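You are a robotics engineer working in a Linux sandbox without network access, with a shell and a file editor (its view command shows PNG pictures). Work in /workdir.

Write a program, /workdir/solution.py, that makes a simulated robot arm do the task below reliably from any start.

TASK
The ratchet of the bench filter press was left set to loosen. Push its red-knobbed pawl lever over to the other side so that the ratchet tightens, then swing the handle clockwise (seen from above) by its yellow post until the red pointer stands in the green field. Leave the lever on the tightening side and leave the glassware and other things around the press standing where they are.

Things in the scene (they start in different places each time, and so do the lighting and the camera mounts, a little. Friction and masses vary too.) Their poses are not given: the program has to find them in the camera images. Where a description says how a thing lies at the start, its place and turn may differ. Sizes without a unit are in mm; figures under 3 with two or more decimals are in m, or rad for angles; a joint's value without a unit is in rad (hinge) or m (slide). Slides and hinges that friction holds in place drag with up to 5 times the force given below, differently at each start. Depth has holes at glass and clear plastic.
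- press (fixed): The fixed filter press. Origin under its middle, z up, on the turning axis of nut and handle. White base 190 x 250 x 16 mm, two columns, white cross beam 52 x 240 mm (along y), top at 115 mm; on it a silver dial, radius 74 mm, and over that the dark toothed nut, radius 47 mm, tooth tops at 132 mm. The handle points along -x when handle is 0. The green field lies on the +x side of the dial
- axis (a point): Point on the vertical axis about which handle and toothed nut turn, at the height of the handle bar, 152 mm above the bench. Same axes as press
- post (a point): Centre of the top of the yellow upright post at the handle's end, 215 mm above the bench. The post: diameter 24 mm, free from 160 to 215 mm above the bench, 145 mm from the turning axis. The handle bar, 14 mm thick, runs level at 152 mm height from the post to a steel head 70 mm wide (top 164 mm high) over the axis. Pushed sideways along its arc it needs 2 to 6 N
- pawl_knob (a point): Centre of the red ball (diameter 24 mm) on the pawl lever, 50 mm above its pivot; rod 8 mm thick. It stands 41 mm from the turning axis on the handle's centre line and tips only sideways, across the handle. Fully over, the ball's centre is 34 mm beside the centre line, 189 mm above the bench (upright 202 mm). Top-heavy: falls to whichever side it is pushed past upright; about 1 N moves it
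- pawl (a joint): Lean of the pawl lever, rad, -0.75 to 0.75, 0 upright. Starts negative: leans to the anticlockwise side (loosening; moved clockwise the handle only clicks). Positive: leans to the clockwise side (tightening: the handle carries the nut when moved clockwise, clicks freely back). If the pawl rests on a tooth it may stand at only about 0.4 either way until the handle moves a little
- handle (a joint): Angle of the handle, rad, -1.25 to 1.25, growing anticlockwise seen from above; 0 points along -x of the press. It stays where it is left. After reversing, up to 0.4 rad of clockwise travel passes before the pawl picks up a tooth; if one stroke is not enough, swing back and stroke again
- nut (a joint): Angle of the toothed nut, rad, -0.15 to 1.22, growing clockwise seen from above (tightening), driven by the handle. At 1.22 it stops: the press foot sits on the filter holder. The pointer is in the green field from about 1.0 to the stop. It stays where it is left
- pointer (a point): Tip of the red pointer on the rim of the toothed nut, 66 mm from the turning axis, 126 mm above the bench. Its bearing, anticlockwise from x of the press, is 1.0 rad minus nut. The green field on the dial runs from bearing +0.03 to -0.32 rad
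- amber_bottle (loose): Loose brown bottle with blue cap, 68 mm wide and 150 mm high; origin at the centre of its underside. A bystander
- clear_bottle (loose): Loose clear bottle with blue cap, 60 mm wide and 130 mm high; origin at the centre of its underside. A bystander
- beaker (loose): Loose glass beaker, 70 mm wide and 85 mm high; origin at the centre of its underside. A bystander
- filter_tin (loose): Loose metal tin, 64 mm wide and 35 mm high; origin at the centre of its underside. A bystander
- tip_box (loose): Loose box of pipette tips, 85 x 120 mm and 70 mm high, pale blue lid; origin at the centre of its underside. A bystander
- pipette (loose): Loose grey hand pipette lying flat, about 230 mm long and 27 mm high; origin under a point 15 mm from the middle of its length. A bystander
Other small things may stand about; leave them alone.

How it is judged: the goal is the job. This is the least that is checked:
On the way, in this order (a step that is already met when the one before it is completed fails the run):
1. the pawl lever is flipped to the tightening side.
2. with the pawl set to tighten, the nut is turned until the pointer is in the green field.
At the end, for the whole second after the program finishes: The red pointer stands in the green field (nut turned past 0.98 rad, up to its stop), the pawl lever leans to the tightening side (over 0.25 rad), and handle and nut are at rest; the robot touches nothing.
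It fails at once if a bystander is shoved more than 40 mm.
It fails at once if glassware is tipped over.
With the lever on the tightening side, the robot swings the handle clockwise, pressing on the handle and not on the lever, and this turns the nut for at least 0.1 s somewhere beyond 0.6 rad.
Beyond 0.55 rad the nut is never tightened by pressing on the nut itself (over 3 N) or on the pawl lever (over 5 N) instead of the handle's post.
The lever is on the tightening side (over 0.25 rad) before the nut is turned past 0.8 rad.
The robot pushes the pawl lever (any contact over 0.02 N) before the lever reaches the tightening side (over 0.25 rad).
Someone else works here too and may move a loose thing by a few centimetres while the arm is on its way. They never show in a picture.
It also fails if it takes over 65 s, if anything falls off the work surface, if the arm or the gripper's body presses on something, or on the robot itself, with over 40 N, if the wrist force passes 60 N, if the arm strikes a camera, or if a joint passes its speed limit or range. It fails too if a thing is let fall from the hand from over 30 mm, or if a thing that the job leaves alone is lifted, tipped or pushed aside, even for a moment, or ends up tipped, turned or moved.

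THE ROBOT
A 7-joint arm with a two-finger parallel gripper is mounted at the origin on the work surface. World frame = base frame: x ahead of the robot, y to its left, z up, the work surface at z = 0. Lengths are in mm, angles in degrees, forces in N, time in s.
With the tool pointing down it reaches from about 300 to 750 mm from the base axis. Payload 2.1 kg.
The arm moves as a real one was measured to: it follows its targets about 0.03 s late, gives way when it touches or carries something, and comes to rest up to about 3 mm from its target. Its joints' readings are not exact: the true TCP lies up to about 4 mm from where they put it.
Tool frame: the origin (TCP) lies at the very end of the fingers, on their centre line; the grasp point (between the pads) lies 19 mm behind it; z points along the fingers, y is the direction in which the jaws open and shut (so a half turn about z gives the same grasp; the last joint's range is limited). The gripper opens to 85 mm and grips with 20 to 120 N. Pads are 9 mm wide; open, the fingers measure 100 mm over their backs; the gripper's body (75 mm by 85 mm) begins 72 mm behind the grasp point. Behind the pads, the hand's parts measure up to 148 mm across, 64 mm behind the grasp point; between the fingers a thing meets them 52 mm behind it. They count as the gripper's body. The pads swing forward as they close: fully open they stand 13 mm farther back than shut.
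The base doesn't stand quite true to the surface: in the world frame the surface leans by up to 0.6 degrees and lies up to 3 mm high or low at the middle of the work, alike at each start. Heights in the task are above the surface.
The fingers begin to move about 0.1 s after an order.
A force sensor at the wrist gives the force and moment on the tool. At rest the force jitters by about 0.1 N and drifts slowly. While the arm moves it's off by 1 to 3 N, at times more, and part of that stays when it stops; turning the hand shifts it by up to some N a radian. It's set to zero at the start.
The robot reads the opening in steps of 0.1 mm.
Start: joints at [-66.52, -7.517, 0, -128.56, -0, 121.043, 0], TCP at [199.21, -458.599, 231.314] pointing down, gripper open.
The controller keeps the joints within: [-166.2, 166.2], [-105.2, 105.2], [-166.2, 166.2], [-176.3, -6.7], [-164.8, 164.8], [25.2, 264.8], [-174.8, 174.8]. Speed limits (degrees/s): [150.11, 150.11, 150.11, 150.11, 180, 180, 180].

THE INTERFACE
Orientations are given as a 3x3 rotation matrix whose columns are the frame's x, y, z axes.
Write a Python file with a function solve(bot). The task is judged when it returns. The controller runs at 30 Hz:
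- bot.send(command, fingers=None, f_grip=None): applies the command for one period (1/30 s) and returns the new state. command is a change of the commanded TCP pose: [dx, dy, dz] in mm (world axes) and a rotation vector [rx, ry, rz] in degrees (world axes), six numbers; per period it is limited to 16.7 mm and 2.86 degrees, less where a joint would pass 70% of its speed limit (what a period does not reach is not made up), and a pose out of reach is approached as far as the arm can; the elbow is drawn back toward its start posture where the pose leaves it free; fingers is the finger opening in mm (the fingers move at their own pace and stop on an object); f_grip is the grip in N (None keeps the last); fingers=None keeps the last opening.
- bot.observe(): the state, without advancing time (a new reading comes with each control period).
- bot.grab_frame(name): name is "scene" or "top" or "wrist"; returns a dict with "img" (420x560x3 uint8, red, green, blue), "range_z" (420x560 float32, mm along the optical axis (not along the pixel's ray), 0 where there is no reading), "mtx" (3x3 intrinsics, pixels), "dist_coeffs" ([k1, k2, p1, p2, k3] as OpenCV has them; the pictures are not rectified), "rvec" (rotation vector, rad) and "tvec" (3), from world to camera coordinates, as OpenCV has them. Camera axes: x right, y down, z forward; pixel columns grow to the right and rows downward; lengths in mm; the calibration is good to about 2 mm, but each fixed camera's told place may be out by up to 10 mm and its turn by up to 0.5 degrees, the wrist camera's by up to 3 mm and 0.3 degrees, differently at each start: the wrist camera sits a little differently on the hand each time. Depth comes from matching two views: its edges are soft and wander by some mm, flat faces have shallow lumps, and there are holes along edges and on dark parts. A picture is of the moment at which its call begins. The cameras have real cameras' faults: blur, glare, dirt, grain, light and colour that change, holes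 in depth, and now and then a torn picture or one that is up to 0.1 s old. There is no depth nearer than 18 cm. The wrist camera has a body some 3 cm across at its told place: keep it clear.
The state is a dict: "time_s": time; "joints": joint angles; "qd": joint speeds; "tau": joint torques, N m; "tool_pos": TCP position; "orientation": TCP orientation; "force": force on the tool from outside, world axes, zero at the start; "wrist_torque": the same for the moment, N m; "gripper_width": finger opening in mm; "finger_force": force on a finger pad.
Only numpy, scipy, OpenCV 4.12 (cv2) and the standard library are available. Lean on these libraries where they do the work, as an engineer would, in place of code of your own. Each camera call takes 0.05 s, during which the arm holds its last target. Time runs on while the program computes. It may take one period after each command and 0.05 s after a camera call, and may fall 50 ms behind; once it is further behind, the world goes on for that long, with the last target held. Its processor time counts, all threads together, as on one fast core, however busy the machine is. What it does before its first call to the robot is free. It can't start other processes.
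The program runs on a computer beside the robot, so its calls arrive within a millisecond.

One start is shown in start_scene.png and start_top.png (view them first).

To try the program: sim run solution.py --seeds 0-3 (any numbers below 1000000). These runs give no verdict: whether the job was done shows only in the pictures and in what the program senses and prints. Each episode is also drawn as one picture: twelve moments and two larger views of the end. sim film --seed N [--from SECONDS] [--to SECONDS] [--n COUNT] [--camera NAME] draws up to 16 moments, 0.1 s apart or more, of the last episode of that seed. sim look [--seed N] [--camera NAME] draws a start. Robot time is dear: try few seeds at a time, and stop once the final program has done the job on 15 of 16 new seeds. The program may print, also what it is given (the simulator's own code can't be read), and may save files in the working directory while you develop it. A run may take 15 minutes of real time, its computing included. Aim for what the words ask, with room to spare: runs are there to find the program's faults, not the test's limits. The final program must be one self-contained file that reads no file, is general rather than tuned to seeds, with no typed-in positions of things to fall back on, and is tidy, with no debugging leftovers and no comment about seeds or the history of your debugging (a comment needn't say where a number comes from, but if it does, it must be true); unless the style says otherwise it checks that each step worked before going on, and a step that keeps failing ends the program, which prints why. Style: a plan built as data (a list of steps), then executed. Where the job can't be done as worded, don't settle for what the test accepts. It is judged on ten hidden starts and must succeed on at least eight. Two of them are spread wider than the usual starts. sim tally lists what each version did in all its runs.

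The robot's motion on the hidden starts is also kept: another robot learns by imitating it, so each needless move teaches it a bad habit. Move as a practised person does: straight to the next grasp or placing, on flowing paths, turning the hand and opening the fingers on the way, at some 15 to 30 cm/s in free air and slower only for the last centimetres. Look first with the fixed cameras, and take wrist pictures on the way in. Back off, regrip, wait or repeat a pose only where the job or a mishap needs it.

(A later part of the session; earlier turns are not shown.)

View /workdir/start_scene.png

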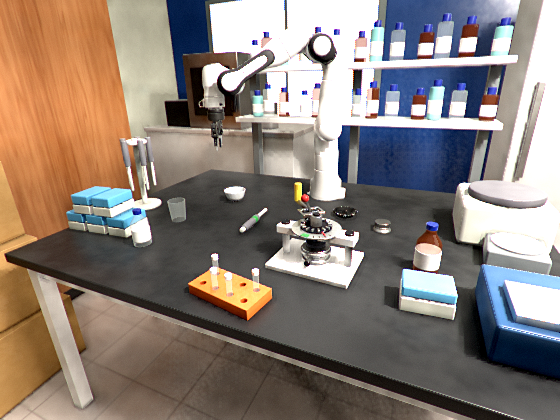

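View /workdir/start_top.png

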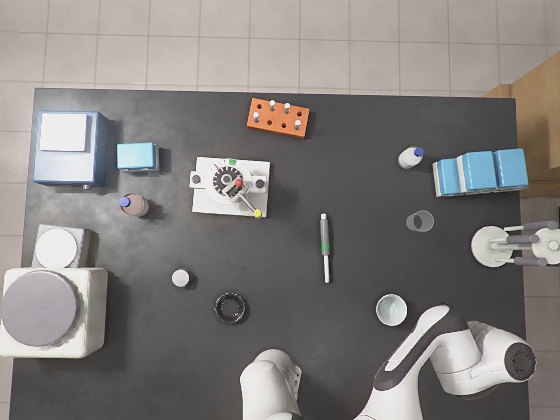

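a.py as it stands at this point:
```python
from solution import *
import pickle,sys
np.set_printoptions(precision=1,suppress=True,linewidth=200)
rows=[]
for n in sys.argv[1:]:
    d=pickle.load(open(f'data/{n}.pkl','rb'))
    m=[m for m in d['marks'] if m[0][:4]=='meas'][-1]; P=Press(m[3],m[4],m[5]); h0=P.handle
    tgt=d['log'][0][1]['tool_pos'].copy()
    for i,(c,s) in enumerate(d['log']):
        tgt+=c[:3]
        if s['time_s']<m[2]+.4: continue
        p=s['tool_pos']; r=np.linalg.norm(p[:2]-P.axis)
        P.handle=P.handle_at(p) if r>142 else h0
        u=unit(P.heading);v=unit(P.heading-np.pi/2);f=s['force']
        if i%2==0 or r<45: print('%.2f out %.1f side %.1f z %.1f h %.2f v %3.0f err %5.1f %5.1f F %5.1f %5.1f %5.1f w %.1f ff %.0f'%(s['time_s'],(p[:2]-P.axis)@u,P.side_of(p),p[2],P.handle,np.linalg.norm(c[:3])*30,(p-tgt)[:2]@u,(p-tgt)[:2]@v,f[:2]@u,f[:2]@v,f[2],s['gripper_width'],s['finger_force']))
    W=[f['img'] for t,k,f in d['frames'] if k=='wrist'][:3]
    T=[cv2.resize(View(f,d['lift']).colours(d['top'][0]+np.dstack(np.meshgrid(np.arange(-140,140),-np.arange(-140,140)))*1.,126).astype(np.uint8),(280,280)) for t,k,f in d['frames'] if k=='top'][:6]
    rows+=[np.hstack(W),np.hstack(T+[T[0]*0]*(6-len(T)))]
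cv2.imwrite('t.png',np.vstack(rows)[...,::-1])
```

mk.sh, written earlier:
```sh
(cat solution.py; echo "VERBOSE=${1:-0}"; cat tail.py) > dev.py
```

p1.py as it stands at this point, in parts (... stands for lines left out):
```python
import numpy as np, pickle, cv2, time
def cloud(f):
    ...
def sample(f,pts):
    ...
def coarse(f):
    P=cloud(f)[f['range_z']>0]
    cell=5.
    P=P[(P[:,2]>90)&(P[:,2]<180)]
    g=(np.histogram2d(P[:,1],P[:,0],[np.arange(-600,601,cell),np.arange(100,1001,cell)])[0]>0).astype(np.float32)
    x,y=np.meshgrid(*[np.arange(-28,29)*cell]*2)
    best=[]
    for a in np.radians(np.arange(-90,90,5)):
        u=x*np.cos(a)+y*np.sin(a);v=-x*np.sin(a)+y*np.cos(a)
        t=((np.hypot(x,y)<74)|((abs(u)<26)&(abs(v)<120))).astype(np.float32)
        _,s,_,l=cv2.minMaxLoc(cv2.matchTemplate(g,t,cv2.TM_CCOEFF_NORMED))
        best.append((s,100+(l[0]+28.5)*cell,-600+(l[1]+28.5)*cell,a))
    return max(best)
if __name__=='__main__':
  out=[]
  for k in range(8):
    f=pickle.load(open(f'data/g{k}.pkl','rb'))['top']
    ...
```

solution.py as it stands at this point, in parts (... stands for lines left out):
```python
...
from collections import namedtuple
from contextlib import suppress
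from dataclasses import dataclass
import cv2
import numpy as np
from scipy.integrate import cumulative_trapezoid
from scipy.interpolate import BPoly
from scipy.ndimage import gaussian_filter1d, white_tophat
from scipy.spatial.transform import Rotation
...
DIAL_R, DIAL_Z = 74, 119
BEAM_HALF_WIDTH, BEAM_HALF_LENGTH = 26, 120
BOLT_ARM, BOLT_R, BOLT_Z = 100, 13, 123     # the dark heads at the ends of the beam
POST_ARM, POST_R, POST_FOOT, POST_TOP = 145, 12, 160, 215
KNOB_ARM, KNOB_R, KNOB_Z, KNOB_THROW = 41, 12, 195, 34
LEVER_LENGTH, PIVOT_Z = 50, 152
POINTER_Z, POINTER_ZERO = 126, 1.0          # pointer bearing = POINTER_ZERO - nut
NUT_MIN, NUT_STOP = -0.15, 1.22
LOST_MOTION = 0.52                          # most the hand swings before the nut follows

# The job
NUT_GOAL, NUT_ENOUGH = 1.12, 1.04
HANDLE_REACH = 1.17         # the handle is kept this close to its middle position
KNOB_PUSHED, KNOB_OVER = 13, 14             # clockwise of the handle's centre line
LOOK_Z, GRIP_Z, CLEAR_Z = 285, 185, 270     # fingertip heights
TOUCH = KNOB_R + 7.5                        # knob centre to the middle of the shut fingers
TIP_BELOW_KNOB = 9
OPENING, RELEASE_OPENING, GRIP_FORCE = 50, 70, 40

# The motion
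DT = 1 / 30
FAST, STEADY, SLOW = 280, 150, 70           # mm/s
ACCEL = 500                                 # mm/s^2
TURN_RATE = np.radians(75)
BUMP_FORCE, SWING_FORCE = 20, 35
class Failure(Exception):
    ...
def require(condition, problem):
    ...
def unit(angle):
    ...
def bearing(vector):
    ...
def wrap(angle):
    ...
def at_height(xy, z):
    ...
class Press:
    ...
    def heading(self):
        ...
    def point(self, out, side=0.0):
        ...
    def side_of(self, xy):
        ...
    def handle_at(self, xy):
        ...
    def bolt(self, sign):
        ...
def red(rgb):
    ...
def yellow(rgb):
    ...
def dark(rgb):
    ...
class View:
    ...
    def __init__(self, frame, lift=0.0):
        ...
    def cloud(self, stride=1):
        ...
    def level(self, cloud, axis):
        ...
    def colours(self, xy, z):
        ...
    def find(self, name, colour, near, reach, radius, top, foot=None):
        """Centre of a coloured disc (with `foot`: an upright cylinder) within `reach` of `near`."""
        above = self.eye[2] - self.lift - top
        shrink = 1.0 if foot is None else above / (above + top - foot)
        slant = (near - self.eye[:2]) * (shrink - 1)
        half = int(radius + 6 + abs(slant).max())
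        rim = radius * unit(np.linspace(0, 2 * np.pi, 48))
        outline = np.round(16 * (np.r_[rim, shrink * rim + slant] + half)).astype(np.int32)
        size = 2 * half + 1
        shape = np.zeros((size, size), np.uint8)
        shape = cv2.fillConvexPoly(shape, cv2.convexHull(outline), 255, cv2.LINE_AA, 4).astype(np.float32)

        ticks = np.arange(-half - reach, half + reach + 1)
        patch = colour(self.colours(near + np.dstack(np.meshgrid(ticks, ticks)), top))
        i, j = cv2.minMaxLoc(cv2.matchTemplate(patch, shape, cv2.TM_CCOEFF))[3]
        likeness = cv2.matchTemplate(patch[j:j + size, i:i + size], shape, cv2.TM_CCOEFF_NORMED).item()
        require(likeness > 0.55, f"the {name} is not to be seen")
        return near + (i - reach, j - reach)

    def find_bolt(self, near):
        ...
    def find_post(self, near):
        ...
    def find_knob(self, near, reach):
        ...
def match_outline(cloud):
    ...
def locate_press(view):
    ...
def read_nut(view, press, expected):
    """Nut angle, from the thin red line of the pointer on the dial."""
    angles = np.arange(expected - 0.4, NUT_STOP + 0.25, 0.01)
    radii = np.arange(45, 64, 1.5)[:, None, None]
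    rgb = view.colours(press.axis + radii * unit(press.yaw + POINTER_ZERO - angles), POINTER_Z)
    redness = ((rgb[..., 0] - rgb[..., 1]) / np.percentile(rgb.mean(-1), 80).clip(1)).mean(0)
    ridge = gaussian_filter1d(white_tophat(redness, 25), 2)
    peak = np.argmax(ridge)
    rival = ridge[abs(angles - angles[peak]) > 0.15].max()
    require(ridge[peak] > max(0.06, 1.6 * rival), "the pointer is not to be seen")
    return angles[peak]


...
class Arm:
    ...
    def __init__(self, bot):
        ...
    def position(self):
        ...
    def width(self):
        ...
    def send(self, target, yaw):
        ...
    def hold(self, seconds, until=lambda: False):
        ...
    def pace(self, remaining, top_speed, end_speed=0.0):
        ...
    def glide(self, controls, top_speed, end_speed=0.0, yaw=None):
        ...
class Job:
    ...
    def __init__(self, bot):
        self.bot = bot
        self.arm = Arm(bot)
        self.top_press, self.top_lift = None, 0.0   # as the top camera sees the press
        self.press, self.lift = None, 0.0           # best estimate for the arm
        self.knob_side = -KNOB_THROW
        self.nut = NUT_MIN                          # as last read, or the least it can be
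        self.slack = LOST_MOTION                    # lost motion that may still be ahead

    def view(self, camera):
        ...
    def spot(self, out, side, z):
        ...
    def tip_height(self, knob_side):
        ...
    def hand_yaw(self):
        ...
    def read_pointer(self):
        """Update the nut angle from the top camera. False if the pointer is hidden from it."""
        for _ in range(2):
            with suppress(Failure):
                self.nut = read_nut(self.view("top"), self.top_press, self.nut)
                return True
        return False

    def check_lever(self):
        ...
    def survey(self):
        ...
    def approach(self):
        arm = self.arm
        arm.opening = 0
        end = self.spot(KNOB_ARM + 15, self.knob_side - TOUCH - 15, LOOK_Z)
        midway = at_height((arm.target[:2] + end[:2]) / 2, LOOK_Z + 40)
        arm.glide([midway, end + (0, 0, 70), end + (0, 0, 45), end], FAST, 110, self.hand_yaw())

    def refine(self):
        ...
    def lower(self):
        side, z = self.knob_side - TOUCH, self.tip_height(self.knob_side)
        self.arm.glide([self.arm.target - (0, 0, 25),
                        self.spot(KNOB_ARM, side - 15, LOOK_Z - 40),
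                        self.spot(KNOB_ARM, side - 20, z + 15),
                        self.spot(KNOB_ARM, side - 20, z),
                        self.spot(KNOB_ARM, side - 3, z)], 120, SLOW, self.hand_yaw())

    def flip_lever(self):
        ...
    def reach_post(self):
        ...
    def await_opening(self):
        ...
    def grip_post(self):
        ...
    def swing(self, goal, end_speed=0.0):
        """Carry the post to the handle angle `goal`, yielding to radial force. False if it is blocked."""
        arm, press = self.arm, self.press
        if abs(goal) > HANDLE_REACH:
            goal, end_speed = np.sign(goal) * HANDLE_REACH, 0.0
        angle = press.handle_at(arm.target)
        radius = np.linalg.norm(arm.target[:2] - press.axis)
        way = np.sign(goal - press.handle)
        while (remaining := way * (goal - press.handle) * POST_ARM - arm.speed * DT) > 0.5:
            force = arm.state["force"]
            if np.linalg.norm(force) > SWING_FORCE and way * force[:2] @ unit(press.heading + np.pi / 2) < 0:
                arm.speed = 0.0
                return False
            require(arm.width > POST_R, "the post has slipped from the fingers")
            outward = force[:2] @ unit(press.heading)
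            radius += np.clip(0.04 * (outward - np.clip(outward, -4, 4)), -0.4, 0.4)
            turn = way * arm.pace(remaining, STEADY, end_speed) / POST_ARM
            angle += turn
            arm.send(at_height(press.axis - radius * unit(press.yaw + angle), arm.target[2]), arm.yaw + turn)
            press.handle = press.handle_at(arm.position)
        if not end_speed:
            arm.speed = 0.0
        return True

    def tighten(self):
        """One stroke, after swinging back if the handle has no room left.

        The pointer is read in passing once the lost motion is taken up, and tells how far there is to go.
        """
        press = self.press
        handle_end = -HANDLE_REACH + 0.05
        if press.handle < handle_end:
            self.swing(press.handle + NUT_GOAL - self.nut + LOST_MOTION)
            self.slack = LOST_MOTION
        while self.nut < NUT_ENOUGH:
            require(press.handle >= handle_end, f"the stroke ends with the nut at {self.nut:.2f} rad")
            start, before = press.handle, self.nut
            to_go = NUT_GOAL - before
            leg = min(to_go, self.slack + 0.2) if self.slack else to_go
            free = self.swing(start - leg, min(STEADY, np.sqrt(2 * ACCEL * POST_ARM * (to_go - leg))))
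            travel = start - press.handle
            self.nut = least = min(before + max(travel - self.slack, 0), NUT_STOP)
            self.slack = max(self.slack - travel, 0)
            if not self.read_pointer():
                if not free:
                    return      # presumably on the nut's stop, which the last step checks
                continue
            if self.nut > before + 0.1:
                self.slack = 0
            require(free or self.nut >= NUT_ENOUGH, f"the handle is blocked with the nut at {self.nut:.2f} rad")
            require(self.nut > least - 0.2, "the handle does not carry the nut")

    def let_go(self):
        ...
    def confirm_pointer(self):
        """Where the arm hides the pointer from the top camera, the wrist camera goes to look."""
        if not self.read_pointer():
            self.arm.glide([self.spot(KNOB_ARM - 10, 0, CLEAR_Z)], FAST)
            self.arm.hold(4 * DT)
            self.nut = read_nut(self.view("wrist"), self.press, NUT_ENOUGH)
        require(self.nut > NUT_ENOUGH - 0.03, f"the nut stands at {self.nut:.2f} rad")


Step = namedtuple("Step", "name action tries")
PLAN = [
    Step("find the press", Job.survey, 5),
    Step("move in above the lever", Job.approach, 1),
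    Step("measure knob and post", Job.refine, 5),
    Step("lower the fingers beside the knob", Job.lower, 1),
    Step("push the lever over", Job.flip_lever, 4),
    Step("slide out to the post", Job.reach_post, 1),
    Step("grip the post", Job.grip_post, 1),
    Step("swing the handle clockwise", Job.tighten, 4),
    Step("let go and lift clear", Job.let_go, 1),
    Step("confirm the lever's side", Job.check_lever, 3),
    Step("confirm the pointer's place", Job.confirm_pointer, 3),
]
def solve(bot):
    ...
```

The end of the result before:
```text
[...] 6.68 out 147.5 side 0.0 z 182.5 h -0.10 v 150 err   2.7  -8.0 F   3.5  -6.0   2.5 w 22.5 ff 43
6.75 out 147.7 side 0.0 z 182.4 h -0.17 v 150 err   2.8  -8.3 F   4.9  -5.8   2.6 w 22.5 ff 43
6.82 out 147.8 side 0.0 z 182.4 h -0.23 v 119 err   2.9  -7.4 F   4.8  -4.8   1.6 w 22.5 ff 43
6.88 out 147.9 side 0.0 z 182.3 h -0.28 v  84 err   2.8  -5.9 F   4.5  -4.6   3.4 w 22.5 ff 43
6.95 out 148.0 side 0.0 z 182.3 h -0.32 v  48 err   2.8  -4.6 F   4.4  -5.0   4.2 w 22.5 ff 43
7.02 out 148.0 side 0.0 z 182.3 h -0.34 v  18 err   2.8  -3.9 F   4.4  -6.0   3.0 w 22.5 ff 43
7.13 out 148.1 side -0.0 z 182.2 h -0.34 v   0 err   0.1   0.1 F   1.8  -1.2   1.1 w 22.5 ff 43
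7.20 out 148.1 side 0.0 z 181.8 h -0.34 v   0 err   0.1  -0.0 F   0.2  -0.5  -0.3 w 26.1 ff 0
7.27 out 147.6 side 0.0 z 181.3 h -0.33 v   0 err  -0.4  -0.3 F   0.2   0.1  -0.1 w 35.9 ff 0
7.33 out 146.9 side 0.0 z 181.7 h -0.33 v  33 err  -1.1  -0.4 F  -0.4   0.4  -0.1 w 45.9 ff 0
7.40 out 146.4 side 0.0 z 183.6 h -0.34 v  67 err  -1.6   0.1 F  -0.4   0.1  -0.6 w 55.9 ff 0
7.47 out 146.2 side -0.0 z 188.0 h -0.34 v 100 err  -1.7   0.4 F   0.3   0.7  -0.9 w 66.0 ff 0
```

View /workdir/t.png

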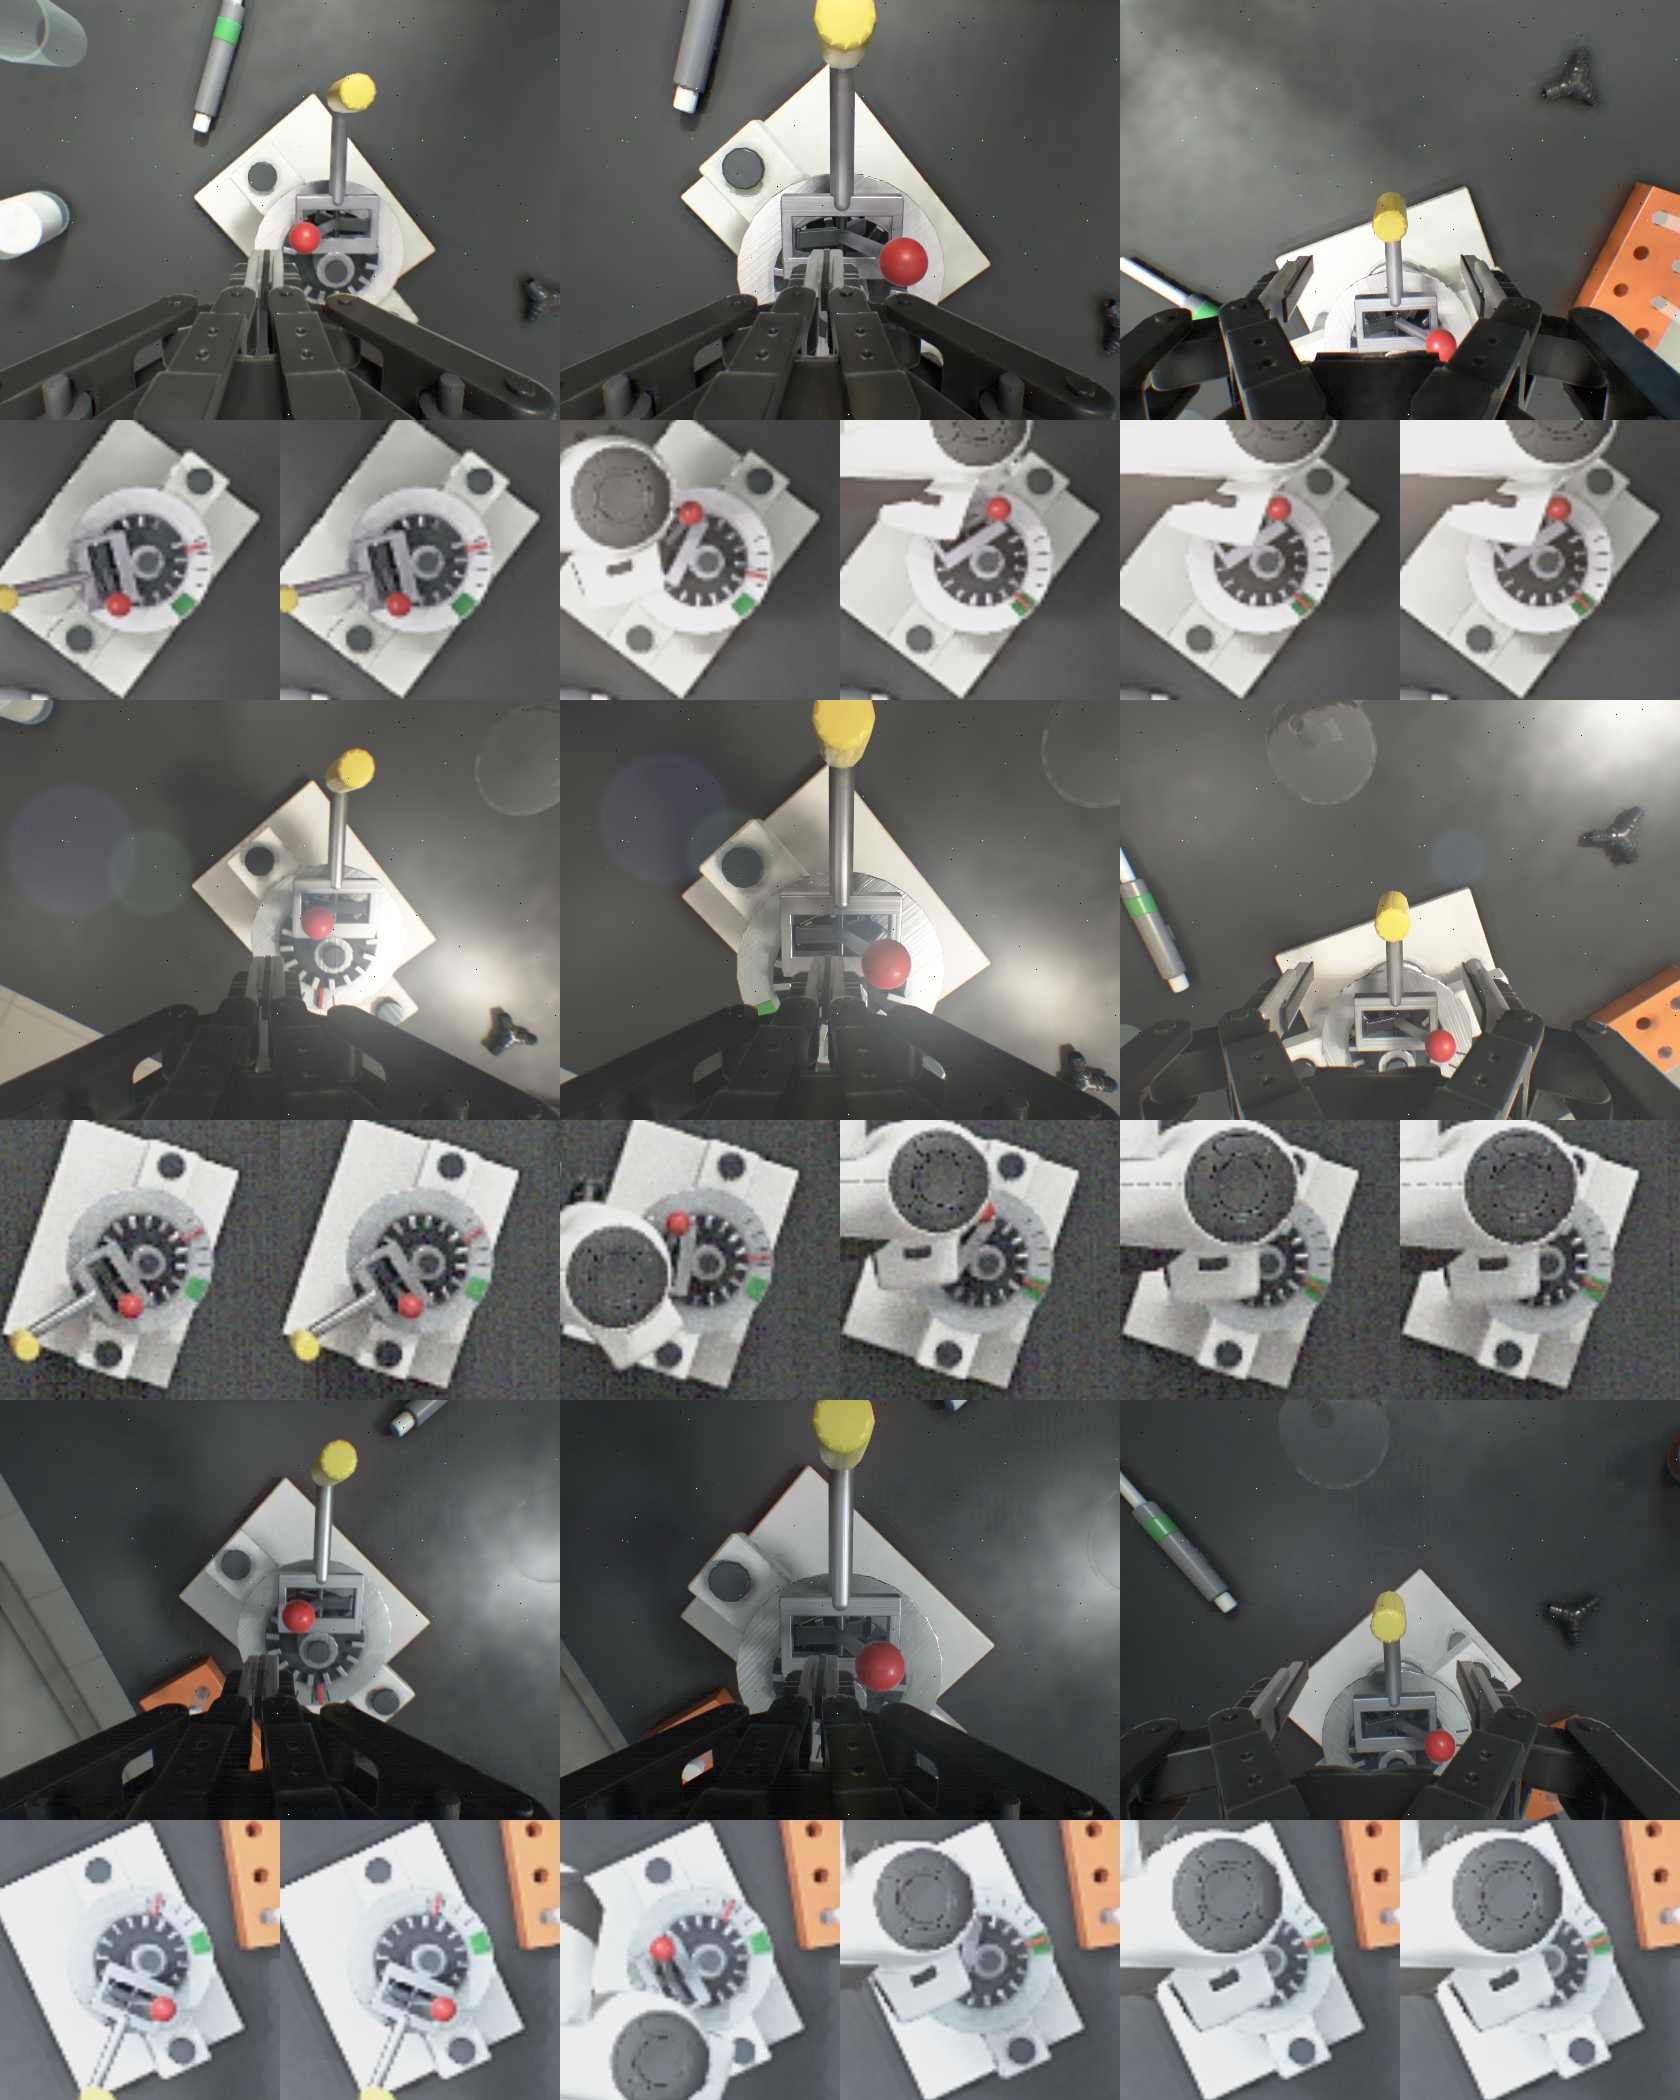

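```bash
cd /workdir; cat > ed.py <<'E'
s=open('solution.py').read()
def rep(a,b):
    global s
    assert s.count(a)==1,a
    s=s.replace(a,b)
rep('285, 185, 270','295, 185, 280')
rep('self.spot(KNOB_ARM + 15, self.knob_side - TOUCH - 15, LOOK_Z)','self.spot(KNOB_ARM + 3, self.knob_side - TOUCH - 20, LOOK_Z)')
rep('self.spot(KNOB_ARM, side - 15, LOOK_Z - 40)','self.spot(KNOB_ARM, side - 20, LOOK_Z - 50)')
rep('''        self.slack = LOST_MOTION                    # lost''','''        self.nut_seen = False                       # read since the handle last moved
        self.slack = LOST_MOTION                    # lost''')
rep('''self.top_press, self.nut)
                return True''','''self.top_press, self.nut)
                self.nut_seen = True
                return True''')
rep('''            self.slack = max(self.slack - travel, 0)
''','''            self.slack, self.nut_seen = max(self.slack - travel, 0), False
''')
rep('''        """Where the arm hides the pointer from the top camera, the wrist camera goes to look."""
        if not self.read_pointer():
''','''        """If the top camera has not seen where the pointer ended, the wrist camera goes to look."""
        self.read_pointer()
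        if not self.nut_seen:
''')
open('solution.py','w').write(s)
E
python3 ed.py; sh mk.sh 1
(cat dev.py; echo "HANDLE_REACH=0.45") | sed 's/        if abs(goal) > HANDLE_REACH:/        if goal < -HANDLE_REACH:/' > devA.py
(cat dev.py; echo "Job.read_pointer=lambda s: False") > devB.py
sim run devA.py --seeds 3; sim run devB.py --seeds 4-5
```

```text
seed 3: ran (13.2 s)
  peaks (forces smoothed over 0.04 s; joint_speed as a share of its limit): {'wrist_N': 6.99, 'joint_speed': 0.47}
  printed:
    swing the handle clockwise: the stroke ends with the nut at 0.84 rad
    Done: lever on the tightening side, nut at 1.14 rad.
    r625_-11
    find the press         0.00-0.10 ax [626. -11.] yaw 0.40 h 0.65 nut 0.14 knob -21 w 85.4 Fmax 0.0
    move in above the leve 0.10-2.70 ax [626. -11.] yaw 0.40 h 0.65 nut 0.14 knob -21 w 0.0 Fmax 3.8
    measure knob and post  2.70-2.75 ax [627.  -7.] yaw 0.40 h 0.65 nut 0.14 knob -19 w 0.0 Fmax 0.0
    lower the fingers besi 2.75-3.72 ax [627.  -7.] yaw 0.40 h 0.65 nut 0.14 knob -19 w 0.0 Fmax 2.9
    push the lever over    3.72-4.43 ax [627.  -7.] yaw 0.40 h 0.65 nut 0.14 knob -19 w 0.0 Fmax 2.2
    slide out to the post  4.43-5.40 ax [627.  -7.] yaw 0.40 h 0.65 nut 0.14 knob -19 w 50.0 Fmax 3.0
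    grip the post          5.40-5.70 ax [627.  -7.] yaw 0.40 h 0.65 nut 0.14 knob -19 w 22.3 Fmax 7.7
    swing the handle clock 5.70-7.20 ax [627.  -7.] yaw 0.40 h -0.44 nut 0.84 knob -19 w 22.3 Fmax 10.0
    swing the handle clock 7.27-10.12 ax [627.  -7.] yaw 0.40 h -0.34 nut 1.13 knob -19 w 22.3 Fmax 8.0
    let go and lift clear  10.12-11.15 ax [627.  -7.] yaw 0.40 h -0.34 nut 1.13 knob -19 w 70.0 Fmax 4.0
    confirm the lever's si 11.15-11.20 ax [627.  -7.] yaw 0.40 h -0.34 nut 1.13 knob -19 w 70.0 Fmax 0.0
    confirm the pointer's  11.20-11.25 ax [627.  -7.] yaw 0.40 h -0.34 nut 1.14 knob -19 w 70.0 Fmax 0.0
seed 3 drawn, picture: /workdir/pics/film_19_3.png
1 run
seed 4: ran (11.37 s)
  peaks (forces smoothed over 0.04 s; joint_speed as a share of its limit): {'wrist_N': 34.36, 'joint_speed': 0.44}
  printed:
    Done: lever on the tightening side, nut at 1.20 rad.
    r615_-77
    find the press         0.00-0.05 ax [615. -78.] yaw -0.65 h 0.88 nut -0.15 knob -29 w 85.4 Fmax 0.0
    move in above the leve 0.05-2.32 ax [615. -78.] yaw -0.65 h 0.88 nut -0.15 knob -29 w 0.0 Fmax 4.4
    measure knob and post  2.32-2.37 ax [623. -83.] yaw -0.65 h 0.88 nut -0.15 knob -30 w 0.0 Fmax 0.0
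    lower the fingers besi 2.37-3.40 ax [623. -83.] yaw -0.65 h 0.88 nut -0.15 knob -30 w 0.0 Fmax 3.0
    push the lever over    3.40-4.28 ax [623. -83.] yaw -0.65 h 0.88 nut -0.15 knob -30 w 0.0 Fmax 3.9
    slide out to the post  4.28-5.25 ax [623. -83.] yaw -0.65 h 0.88 nut -0.15 knob -30 w 50.0 Fmax 3.0
    grip the post          5.25-5.55 ax [623. -83.] yaw -0.65 h 0.88 nut -0.15 knob -30 w 22.4 Fmax 7.6
    swing the handle clock 5.55-7.18 ax [623. -83.] yaw -0.65 h -0.50 nut 0.70 knob -30 w 22.5 Fmax 37.3
    let go and lift clear  7.18-8.25 ax [623. -83.] yaw -0.65 h -0.50 nut 0.70 knob -30 w 70.0 Fmax 32.4
    confirm the lever's si 8.25-8.30 ax [623. -83.] yaw -0.65 h -0.50 nut 0.70 knob -30 w 70.0 Fmax 0.0
    confirm the pointer's  8.30-9.42 ax [623. -83.] yaw -0.65 h -0.50 nut 1.20 knob -30 w 70.0 Fmax 2.4
seed 5: ran (11.27 s)
  peaks (forces smoothed over 0.04 s; joint_speed as a share of its limit): {'wrist_N': 31.18, 'joint_speed': 0.44}
  printed:
    Done: lever on the tightening side, nut at 1.17 rad.
    r581_-52
    find the press         0.00-0.05 ax [581. -52.] yaw -0.01 h 0.63 nut -0.15 knob -20 w 85.4 Fmax 0.0
    move in above the leve 0.05-2.35 ax [581. -52.] yaw -0.01 h 0.63 nut -0.15 knob -20 w 0.0 Fmax 4.0
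    measure knob and post  2.35-2.40 ax [581. -56.] yaw -0.01 h 0.63 nut -0.15 knob -19 w 0.0 Fmax 0.0
    lower the fingers besi 2.40-3.37 ax [581. -56.] yaw -0.01 h 0.63 nut -0.15 knob -19 w 0.0 Fmax 3.8
    push the lever over    3.37-4.08 ax [581. -56.] yaw -0.01 h 0.63 nut -0.15 knob -19 w 0.0 Fmax 2.8
    slide out to the post  4.08-5.05 ax [581. -56.] yaw -0.01 h 0.63 nut -0.15 knob -19 w 50.0 Fmax 2.6
    grip the post          5.05-5.35 ax [581. -56.] yaw -0.01 h 0.63 nut -0.15 knob -19 w 22.3 Fmax 7.0
    swing the handle clock 5.35-7.12 ax [581. -56.] yaw -0.01 h -0.89 nut 0.85 knob -19 w 22.4 Fmax 36.0
    let go and lift clear  7.12-8.15 ax [581. -56.] yaw -0.01 h -0.89 nut 0.85 knob -19 w 70.0 Fmax 28.8
    confirm the lever's si 8.15-8.20 ax [581. -56.] yaw -0.01 h -0.89 nut 0.85 knob -19 w 70.0 Fmax 0.0
    confirm the pointer's  8.20-9.32 ax [581. -56.] yaw -0.01 h -0.89 nut 1.17 knob -19 w 70.0 Fmax 2.8
seed 4 drawn, picture: /workdir/pics/film_21_4.png
seed 5 drawn, picture: /workdir/pics/film_21_5.png
2 run
```

```bash
cd /workdir; cat > m.py <<'E'
import pickle,glob,numpy as np
src=open('solution.py').read()
src=src.replace("        require(likeness > 0.55","        L.setdefault(name,[]).append(round(likeness,2))\n        require(likeness > 0.55").replace("    require(ridge[peak] >","    Q.append((round(angles[peak],2),round(float(ridge[peak]),2),round(float(ridge[peak]/rival),1)))\n    require(ridge[peak] >")
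L={};Q=[];exec(src)
for k in range(8):
    v=View(pickle.load(open(f'data/g{k}.pkl','rb'))['top']);p=locate_press(v);v.find_knob(p.point(41),40);read_nut(v,p,-.15)
print(L,np.array(Q).tolist())
for n in glob.glob('data/r*.pkl'):
    d=pickle.load(open(n,'rb'));p=Press(*d['top']);Q.clear();L.clear()
    for i,(t,k,f) in enumerate(d['frames']):
        if k=='top': read_nut(View(f,d['lift']),p,.72 if t>d['marks'][-4][2]-.2 else 0.1)
    m=d['marks'][-1];f=[f for t,k,f in d['frames'] if k=='wrist'][2];P=Press(*m[3:6]);print(P.side_of(View(f).find_knob(P.point(41),40)).round(),L)
    print(n,np.array(Q).tolist())
E
python3 m.py; sed -n 1,50p solution.py; sed -n '/^class Arm/,/^class Job/p' solution.py
```

```text
{"beam's bolt": [0.96, 0.84, 0.92, 0.87, 0.95, 0.88, 0.87, 0.86, 0.97, 0.93, 0.84, 0.91, 0.91, 0.87, 0.93, 0.92], 'yellow post': [0.95, 0.92, 0.9, 0.93, 0.93, 0.89, 0.88, 0.89], 'red knob': [0.94, 0.93, 0.92, 0.93, 0.94, 0.92, 0.93, 0.91]} [[0.15, 0.22, 2.9], [0.22, 0.28, 3.1], [0.14, 0.25, 6.0], [0.27, 0.25, 3.7], [0.12, 0.24, 3.8], [0.12, 0.24, 4.4], [0.19, 0.26, 5.2], [0.27, 0.14, 12.3]]
33.0 {'red knob': [0.9]}
data/r625_-11.pkl [[0.14, 0.26, 6.0], [0.14, 0.25, 5.7], [0.46, 0.22, 4.6], [0.84, 0.24, 5.6], [0.85, 0.26, 5.7], [0.97, 0.24, 5.3], [1.12, 0.29, 6.0], [1.14, 0.33, 8.3], [1.14, 0.33, 7.4]]
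"""Reverse the ratchet of the filter press and tighten it into the green field.

The top camera finds the press and the wrist camera refines that on the way in.
The shut fingers tip the pawl lever over, slide out along the handle, take the
post and swing it clockwise while the top camera reads the pointer.

Lengths are in mm and angles in rad. Bearings grow anticlockwise seen from above.
"""
from collections import namedtuple
from contextlib import suppress
from dataclasses import dataclass

import cv2
import numpy as np
from scipy.integrate import cumulative_trapezoid
from scipy.interpolate import BPoly
from scipy.ndimage import gaussian_filter1d, white_tophat
from scipy.spatial.transform import Rotation

# The press
DIAL_R, DIAL_Z = 74, 119
BEAM_HALF_WIDTH, BEAM_HALF_LENGTH = 26, 120
BOLT_ARM, BOLT_R, BOLT_Z = 100, 13, 123     # the dark heads at the ends of the beam
POST_ARM, POST_R, POST_FOOT, POST_TOP = 145, 12, 160, 215
KNOB_ARM, KNOB_R, KNOB_Z, KNOB_THROW = 41, 12, 195, 34
LEVER_LENGTH, PIVOT_Z = 50, 152
POINTER_Z, POINTER_ZERO = 126, 1.0          # pointer bearing = POINTER_ZERO - nut
NUT_MIN, NUT_STOP = -0.15, 1.22
LOST_MOTION = 0.52                          # most the hand swings before the nut follows

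# The job
NUT_GOAL, NUT_ENOUGH = 1.12, 1.04
HANDLE_REACH = 1.17         # the handle is kept this close to its middle position
KNOB_PUSHED, KNOB_OVER = 13, 14             # clockwise of the handle's centre line
LOOK_Z, GRIP_Z, CLEAR_Z = 295, 185, 280     # fingertip heights
TOUCH = KNOB_R + 7.5                        # knob centre to the middle of the shut fingers
TIP_BELOW_KNOB = 9
OPENING, RELEASE_OPENING, GRIP_FORCE = 50, 70, 40

# The motion
DT = 1 / 30
FAST, STEADY, SLOW = 280, 150, 70           # mm/s
ACCEL = 500                                 # mm/s^2
TURN_RATE = np.radians(75)
BUMP_FORCE, SWING_FORCE = 20, 35


class Failure(Exception):
    """A step did not work."""

class Arm:
    """Moves the downward-pointing hand; its speed carries over from move to move."""

    def __init__(self, bot):
        self.bot = bot
        self.state = bot.observe()
        self.target = np.array(self.state["tool_pos"], float)
        self.yaw = bearing(self.state["orientation"][:2, 0])
        self.speed = 0.0
        self.opening = None

    @property
    def position(self):
        return self.state["tool_pos"]

    @property
    def width(self):
        return self.state["gripper_width"]

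    def send(self, target, yaw):
        command = np.r_[target - self.target, 0, 0, np.degrees(yaw - self.yaw)]
        self.state = self.bot.send(command, self.opening, GRIP_FORCE)
        self.target, self.yaw = target, yaw

    def hold(self, seconds, until=lambda: False):
        """Stand still until the condition is met, for `seconds` at most. True if it is met."""
        for _ in range(round(seconds / DT)):
            if until():
                break
            self.speed = 0.0
            self.send(self.target, self.yaw)
        return until()

    def pace(self, remaining, top_speed, end_speed=0.0):
        """Distance to cover in this period, within the limits of speed and acceleration."""
        change = ACCEL * DT
        braking = np.sqrt(end_speed ** 2 + 2 * ACCEL * remaining + change ** 2 / 4) - change / 2
        self.speed = min(self.speed + change, max(top_speed, self.speed - change), max(braking, end_speed, 10))
        return self.speed * DT

    def glide(self, controls, top_speed, end_speed=0.0, yaw=None):
        """Follow the Bezier curve from here through `controls`, turning to `yaw` on the way."""
        curve = BPoly(np.array([self.target, *controls])[:, None], [0, 1])
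        knots = np.linspace(0, 1, 200)
        lengths = np.r_[0, np.cumsum(np.linalg.norm(np.diff(curve(knots), axis=0), axis=1))]
        total, done = lengths[-1], 0.0
        if total < 0.5:
            return
        # The turn dies away over the last stretch, so that the hand arrives steady.
        turning = cumulative_trapezoid(np.minimum((total - lengths) / 120, 1) ** 2, lengths, initial=0)
        turn = 0.0 if yaw is None else yaw - self.yaw
        yaws = self.yaw + turn * turning / turning[-1]
        if turn:
            top_speed = min(top_speed, TURN_RATE * turning[-1] / abs(turn))
        while total - done > max(0.05, end_speed * DT):
            done = min(total, done + self.pace(total - done, top_speed, end_speed))
            self.send(curve(np.interp(done, lengths, knots)), np.interp(done, lengths, yaws))
            if np.linalg.norm(self.state["force"]) > BUMP_FORCE:
                self.speed = 0.0
                raise Failure("the hand ran into something")
        if not end_speed:
            self.speed = 0.0


# ------------------------------------------------------------------- steps

class Job:
Traceback (most recent call last):
  File "/workdir/m.py", line 11, in <module>
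    if k=='top': read_nut(View(f,d['lift']),p,.72 if t>d['marks'][-4][2]-.2 else 0.1)
                 ~~~~~~~~^^^^^^^^^^^^^^^^^^^^^^^^^^^^^^^^^^^^^^^^^^^^^^^^^^^^^^^^^^^^
  File "<string>", line 226, in read_nut
  File "<string>", line 54, in require
Failure: the pointer is not to be seen
```

```bash
cd /workdir; sed -i "s/        if k=='top': read_nut\(.*\)$/        if k=='top':\n            with suppress(Failure): read_nut\1/" m.py; python3 m.py | tail -n +2
```

```text
33.0 {'red knob': [0.9]}
data/r625_-11.pkl [[0.14, 0.26, 6.0], [0.14, 0.25, 5.7], [0.46, 0.22, 4.6], [0.84, 0.24, 5.6], [0.85, 0.26, 5.7], [0.97, 0.24, 5.3], [1.12, 0.29, 6.0], [1.14, 0.33, 8.3], [1.14, 0.33, 7.4]]
35.0 {'red knob': [0.94]}
data/r581_-52.pkl [[0.12, 0.24, 3.8], [0.76, 0.0, 1.3]]
30.0 {'red knob': [0.93]}
data/r674_21.pkl [[0.15, 0.22, 2.9], [0.15, 0.22, 2.9], [0.37, 0.25, 3.4], [1.11, 0.33, 6.1], [1.12, 0.35, 5.8], [1.12, 0.34, 5.5]]
33.0 {'red knob': [0.89]}
data/r594_-22.pkl [[0.27, 0.25, 3.7], [0.32, 0.24, 3.6], [1.12, 0.28, 5.0], [1.13, 0.27, 5.0], [1.13, 0.27, 5.4]]
32.0 {'red knob': [0.93]}
data/r656_-76.pkl [[0.22, 0.28, 3.1], [0.22, 0.24, 5.0], [0.63, 0.25, 6.6], [1.12, 0.32, 6.6], [1.12, 0.35, 5.6], [1.12, 0.36, 5.7]]
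32.0 {'red knob': [0.93]}
data/r615_-77.pkl [[0.12, 0.24, 4.3], [1.46, 0.0, 4.2]]
```

```bash
cd /workdir; sim run solution.py --seeds 100-107
```

```text
seed 100: ran (10.17 s)
  peaks (forces smoothed over 0.04 s; joint_speed as a share of its limit): {'wrist_N': 9.85, 'joint_speed': 0.48}
  printed:
    Done: lever on the tightening side, nut at 1.12 rad.
seed 101: ran (9.53 s)
  peaks (forces smoothed over 0.04 s; joint_speed as a share of its limit): {'wrist_N': 8.91, 'joint_speed': 0.47}
  printed:
    Done: lever on the tightening side, nut at 1.12 rad.
seed 102: ran (9.53 s)
  peaks (forces smoothed over 0.04 s; joint_speed as a share of its limit): {'wrist_N': 6.69, 'joint_speed': 0.46}
  printed:
    Done: lever on the tightening side, nut at 1.14 rad.
seed 103: ran (10.27 s)
  peaks (forces smoothed over 0.04 s; joint_speed as a share of its limit): {'wrist_N': 6.92, 'joint_speed': 0.4}
  printed:
    Done: lever on the tightening side, nut at 1.13 rad.
seed 104: ran (9.8 s)
  peaks (forces smoothed over 0.04 s; joint_speed as a share of its limit): {'wrist_N': 6.2, 'joint_speed': 0.49}
  printed:
    Done: lever on the tightening side, nut at 1.13 rad.
seed 105: ran (11.03 s)
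  peaks (forces smoothed over 0.04 s; joint_speed as a share of its limit): {'wrist_N': 38.58, 'joint_speed': 0.49}
  printed:
    Done: lever on the tightening side, nut at 1.21 rad.
seed 106: ran (9.77 s)
  peaks (forces smoothed over 0.04 s; joint_speed as a share of its limit): {'wrist_N': 9.03, 'joint_speed': 0.47}
  printed:
    Done: lever on the tightening side, nut at 1.12 rad.
seed 107: ran (9.87 s)
  peaks (forces smoothed over 0.04 s; joint_speed as a share of its limit): {'wrist_N': 7.24, 'joint_speed': 0.48}
  printed:
    Done: lever on the tightening side, nut at 1.10 rad.
seed 100 drawn, picture: /workdir/pics/film_29_100.png
seed 101 drawn, picture: /workdir/pics/film_29_101.png
seed 102 drawn, picture: /workdir/pics/film_29_102.png
seed 103 drawn, picture: /workdir/pics/film_29_103.png
seed 104 drawn, picture: /workdir/pics/film_29_104.png
seed 105 drawn, picture: /workdir/pics/film_29_105.png
seed 106 drawn, picture: /workdir/pics/film_29_106.png
seed 107 drawn, picture: /workdir/pics/film_29_107.png
8 run
```

```bash
cd /workdir; sh mk.sh 1; sim run dev.py --seeds 105 | tee o.txt; python3 a.py $(grep -o 'r[0-9]*_-\?[0-9]*$' o.txt) | tail -50 | head -36
```

View /workdir/t.png

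```text
seed 105: ran (11.72 s)
  peaks (forces smoothed over 0.04 s; joint_speed as a share of its limit): {'wrist_N': 38.57, 'joint_speed': 0.49}
  printed:
    Done: lever on the tightening side, nut at 1.21 rad.
    r665_202
    find the press         0.00-0.15 ax [666. 202.] yaw 0.41 h 0.79 nut -0.15 knob -22 w 85.4 Fmax 0.0
    move in above the leve 0.15-3.42 ax [666. 202.] yaw 0.41 h 0.79 nut -0.15 knob -22 w 0.0 Fmax 4.5
    measure knob and post  3.42-3.47 ax [653. 187.] yaw 0.41 h 0.79 nut -0.15 knob -20 w 0.0 Fmax 0.0
    lower the fingers besi 3.47-4.47 ax [653. 187.] yaw 0.41 h 0.79 nut -0.15 knob -20 w 0.0 Fmax 3.5
    push the lever over    4.47-5.18 ax [653. 187.] yaw 0.41 h 0.79 nut -0.15 knob -20 w 0.0 Fmax 3.3
    slide out to the post  5.18-6.15 ax [653. 187.] yaw 0.41 h 0.79 nut -0.15 knob -20 w 50.0 Fmax 3.5
    grip the post          6.15-6.45 ax [653. 187.] yaw 0.41 h 0.79 nut -0.15 knob -20 w 22.3 Fmax 8.3
    swing the handle clock 6.45-8.63 ax [653. 187.] yaw 0.41 h -0.90 nut 1.21 knob -20 w 22.3 Fmax 38.1
    let go and lift clear  8.63-9.67 ax [653. 187.] yaw 0.41 h -0.90 nut 1.21 knob -20 w 70.0 Fmax 31.3
    confirm the lever's si 9.67-9.72 ax [653. 187.] yaw 0.41 h -0.90 nut 1.21 knob -20 w 70.0 Fmax 0.0
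    confirm the pointer's  9.72-9.77 ax [653. 187.] yaw 0.41 h -0.90 nut 1.21 knob -20 w 70.0 Fmax 0.0
seed 105 drawn, picture: /workdir/pics/film_30_105.png
1 run
6.22 out 146.8 side -0.0 z 185.7 h 0.80 v   0 err   1.8  -1.4 F   1.8   0.3  -0.8 w 50.0 ff 0
6.28 out 146.0 side -0.0 z 185.7 h 0.80 v   0 err   1.1  -1.1 F   1.8   0.7  -0.4 w 46.5 ff 0
6.35 out 145.7 side -0.0 z 185.6 h 0.80 v   0 err   0.8  -0.9 F   1.8   0.2  -0.2 w 36.6 ff 0
6.42 out 145.9 side -0.0 z 185.6 h 0.80 v   0 err   1.0  -1.0 F   1.7   0.4  -0.0 w 26.5 ff 0
6.48 out 146.0 side -0.0 z 185.8 h 0.80 v  17 err   1.1  -1.6 F   2.7   0.1   5.6 w 22.3 ff 43
6.55 out 146.0 side -0.0 z 185.9 h 0.80 v  50 err   1.1  -4.0 F   1.9  -0.0   0.9 w 22.3 ff 43
6.62 out 145.9 side 0.0 z 185.9 h 0.78 v  83 err   1.1  -5.9 F   3.2   0.7   2.1 w 22.3 ff 43
6.68 out 145.8 side -0.0 z 185.9 h 0.73 v 117 err   1.0  -6.5 F   3.6   0.1   2.2 w 22.3 ff 43
6.75 out 145.7 side -0.0 z 186.0 h 0.67 v 150 err   0.9  -7.1 F   2.3   0.3   0.9 w 22.3 ff 43
6.82 out 145.5 side -0.0 z 186.0 h 0.59 v 150 err   0.7  -6.3 F   3.2   0.6   1.0 w 22.3 ff 43
6.88 out 145.3 side -0.0 z 186.0 h 0.52 v 150 err   0.5  -5.4 F   1.6   0.2  -0.9 w 22.3 ff 43
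6.95 out 145.2 side -0.0 z 186.0 h 0.45 v 150 err   0.3  -5.3 F   1.8  -1.2   0.3 w 22.3 ff 42
7.02 out 145.1 side -0.0 z 186.0 h 0.38 v 150 err   0.2  -5.7 F  -0.3   0.7   0.7 w 22.3 ff 43
7.08 out 144.9 side -0.0 z 186.0 h 0.32 v 150 err   0.0  -6.3 F   2.7  -1.7   1.3 w 22.3 ff 43
7.15 out 144.8 side 0.0 z 186.1 h 0.25 v 150 err  -0.1  -7.0 F   1.8  -2.7   0.5 w 22.3 ff 43
7.22 out 144.7 side -0.0 z 186.0 h 0.18 v 150 err  -0.2  -6.7 F   1.3  -2.2   0.4 w 22.3 ff 43
7.28 out 144.6 side -0.0 z 186.1 h 0.11 v 150 err  -0.3  -6.3 F   0.6  -2.7  -0.7 w 22.3 ff 43
7.45 out 144.4 side -0.0 z 186.1 h 0.02 v 150 err  -0.5  -3.6 F  -0.4   0.0   1.2 w 22.3 ff 43
7.52 out 144.1 side -0.0 z 186.1 h 0.00 v 150 err  -0.6 -10.4 F   2.7  -2.7   3.2 w 22.3 ff 43
7.58 out 144.0 side 0.0 z 186.1 h -0.07 v 150 err  -0.7 -10.2 F   2.4  -3.1   2.1 w 22.3 ff 43
7.65 out 143.9 side -0.0 z 186.1 h -0.16 v 150 err  -0.9  -6.4 F  -1.1  -2.6  -0.4 w 22.3 ff 43
7.72 out 143.9 side -0.0 z 186.1 h -0.24 v 150 err  -0.9  -6.0 F  -2.4  -4.0  -3.0 w 22.3 ff 42
7.78 out 143.8 side -0.0 z 186.1 h -0.29 v 150 err  -1.0  -7.5 F  -1.8  -2.0  -0.8 w 22.3 ff 42
7.85 out 143.8 side -0.0 z 186.1 h -0.36 v 150 err  -1.0  -8.1 F  -2.4  -2.3  -1.4 w 22.3 ff 43
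7.92 out 143.8 side 0.0 z 186.0 h -0.43 v 150 err  -1.0  -7.4 F  -3.1  -2.3   0.4 w 22.3 ff 43
7.98 out 143.8 side -0.0 z 186.0 h -0.50 v 150 err  -1.0  -7.0 F  -3.4  -2.5   1.4 w 22.3 ff 43
8.05 out 143.8 side -0.0 z 186.0 h -0.57 v 150 err  -1.0  -7.1 F  -3.1  -2.7   0.9 w 22.3 ff 43
8.12 out 143.8 side 0.0 z 186.0 h -0.64 v 150 err  -1.0  -7.2 F  -1.6  -2.9   0.6 w 22.3 ff 43
8.18 out 143.9 side -0.0 z 185.9 h -0.71 v 150 err  -0.9  -7.2 F  -2.7  -3.8   0.4 w 22.3 ff 43
8.25 out 144.0 side -0.0 z 185.9 h -0.78 v 150 err  -0.9  -7.1 F  -0.6  -2.5  -1.2 w 22.3 ff 43
8.32 out 144.0 side 0.0 z 185.9 h -0.85 v 138 err  -0.8  -6.8 F   0.1  -8.6   4.6 w 22.3 ff 43
8.38 out 143.7 side 0.0 z 186.0 h -0.86 v 116 err  -0.8 -12.4 F   0.5 -15.5   3.8 w 22.3 ff 44
8.45 out 143.2 side 0.0 z 185.9 h -0.87 v 115 err  -0.6 -19.0 F   3.7 -22.4   5.3 w 22.3 ff 46
8.52 out 142.8 side 0.0 z 185.9 h -0.89 v 108 err  -0.2 -24.1 F   3.4 -30.3   6.7 w 22.3 ff 49
8.58 out 142.5 side -0.0 z 185.9 h -0.90 v 100 err   0.4 -29.2 F   5.2 -36.8   8.2 w 22.3 ff 55
8.70 out 142.5 side -0.0 z 185.8 h -0.88 v   0 err  -3.9 -16.4 F   1.3 -25.9   1.5 w 22.3 ff 57
```

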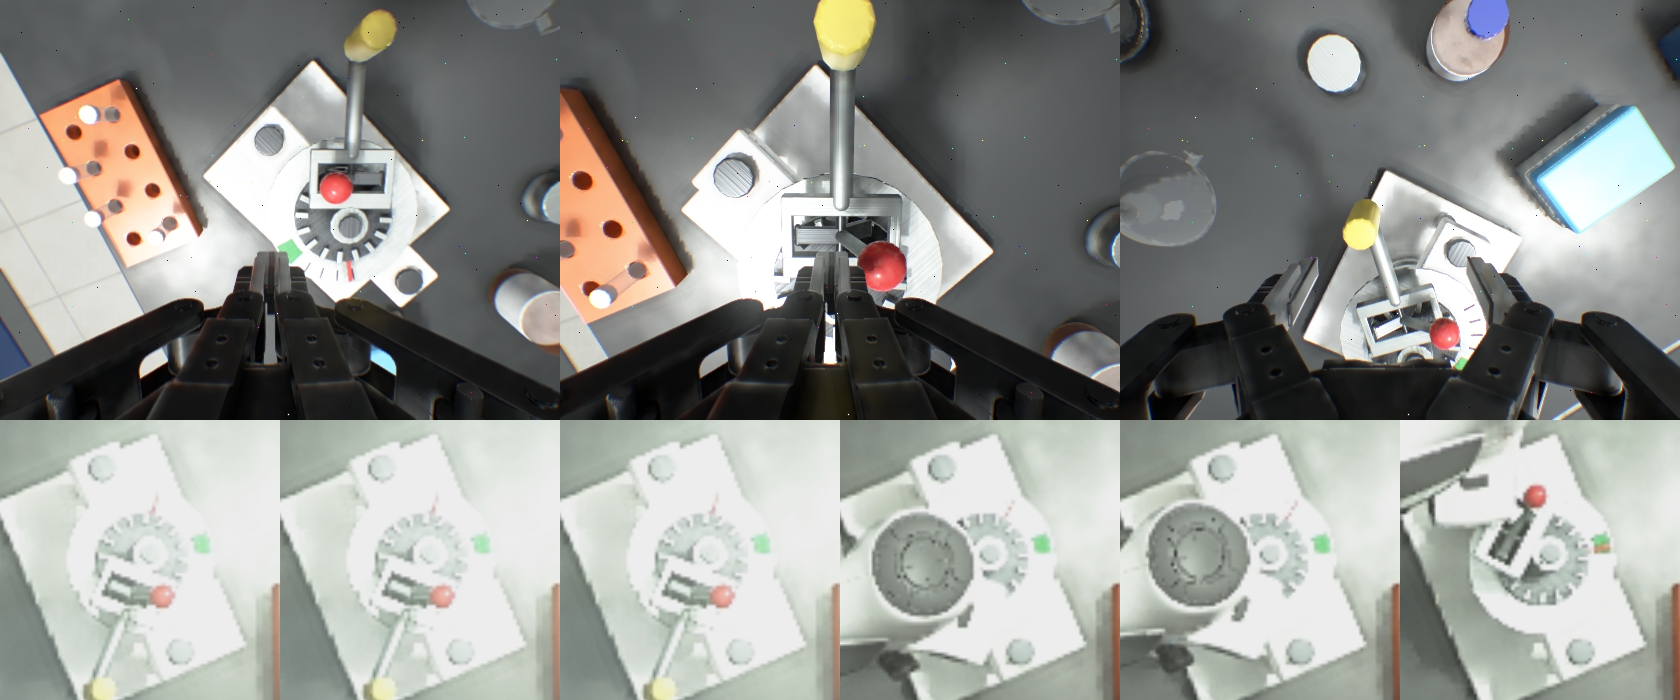

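```bash
cd /workdir; cat >> m.py <<'E'
L.clear();d=pickle.load(open('data/r665_202.pkl','rb'));v=View(d['frames'][0][2]);p=locate_press(v);v.find_knob(p.point(41),40);print(L)
for n in glob.glob('data/r*.pkl'):
    d=pickle.load(open(n,'rb'));m=[m for m in d['marks'] if m[0][:4]=='meas'][-1];P=Press(*m[3:6]);Q.clear()
    v=View([f for t,k,f in d['frames'] if k=='wrist'][0]);v.level(v.cloud(4),P.axis)
    with suppress(Failure): read_nut(v,P,-.15)
    print(n,m[6],np.array(Q).tolist())
# readings with the search placed where there is no pointer
Q.clear()
for k in range(8):
    v=View(pickle.load(open(f'data/g{k}.pkl','rb'))['top']);p=locate_press(v)
    with suppress(Failure): read_nut(v,p,.9)
print(np.array(Q[-8:]).tolist())
E
sed -i 's/round(float(ridge\[peak\]),2)/round(float(ridge[peak]),3)/' m.py; python3 m.py | grep -A30 r665 | cut -c1-260
```

```text
data/r665_202.pkl [[0.09, 0.047, 12.5], [0.09, 0.049, 14.2], [0.09, 0.051, 13.2], [0.35, 0.034, 8.3], [0.39, 0.038, 9.6], [1.21, 0.077, 17.4], [1.21, 0.087, 18.8], [1.21, 0.082, 14.6]]
33.0 {'red knob': [0.89]}
data/r594_-22.pkl [[0.27, 0.247, 3.7], [0.32, 0.24, 3.6], [1.12, 0.282, 5.0], [1.13, 0.267, 5.0], [1.13, 0.269, 5.4]]
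32.0 {'red knob': [0.93]}
data/r656_-76.pkl [[0.22, 0.285, 3.1], [0.22, 0.239, 5.0], [0.63, 0.25, 6.6], [1.12, 0.321, 6.6], [1.12, 0.355, 5.6], [1.12, 0.361, 5.7]]
32.0 {'red knob': [0.93]}
data/r615_-77.pkl [[0.12, 0.242, 4.3], [1.46, 0.002, 4.2]]
{"beam's bolt": [0.61, 0.61], 'yellow post': [0.9], 'red knob': [0.89]}
data/r625_-11.pkl 0.14000000000000057 [[0.15, 0.295, 10.8]]
data/r581_-52.pkl -0.15 [[0.13, 0.448, 17.4]]
data/r674_21.pkl 0.15000000000000058 [[0.15, 0.593, 54.4]]
data/r665_202.pkl -0.15 [[0.07, 0.411, 3.8]]
data/r594_-22.pkl 0.2700000000000006 [[0.24, 0.307, 12.7]]
data/r656_-76.pkl 0.22000000000000064 [[0.22, 0.23, 14.6]]
data/r615_-77.pkl -0.15 [[0.11, 0.261, 13.2]]
[[1.46, 0.077, 18.2], [1.46, 0.091, 2.8], [1.42, 0.043, 19.6], [1.46, 0.067, 13.5], [1.46, 0.065, 22.7], [1.46, 0.055, 26.0], [1.46, 0.051, 2.8], [1.41, 0.011, 8.7]]
```

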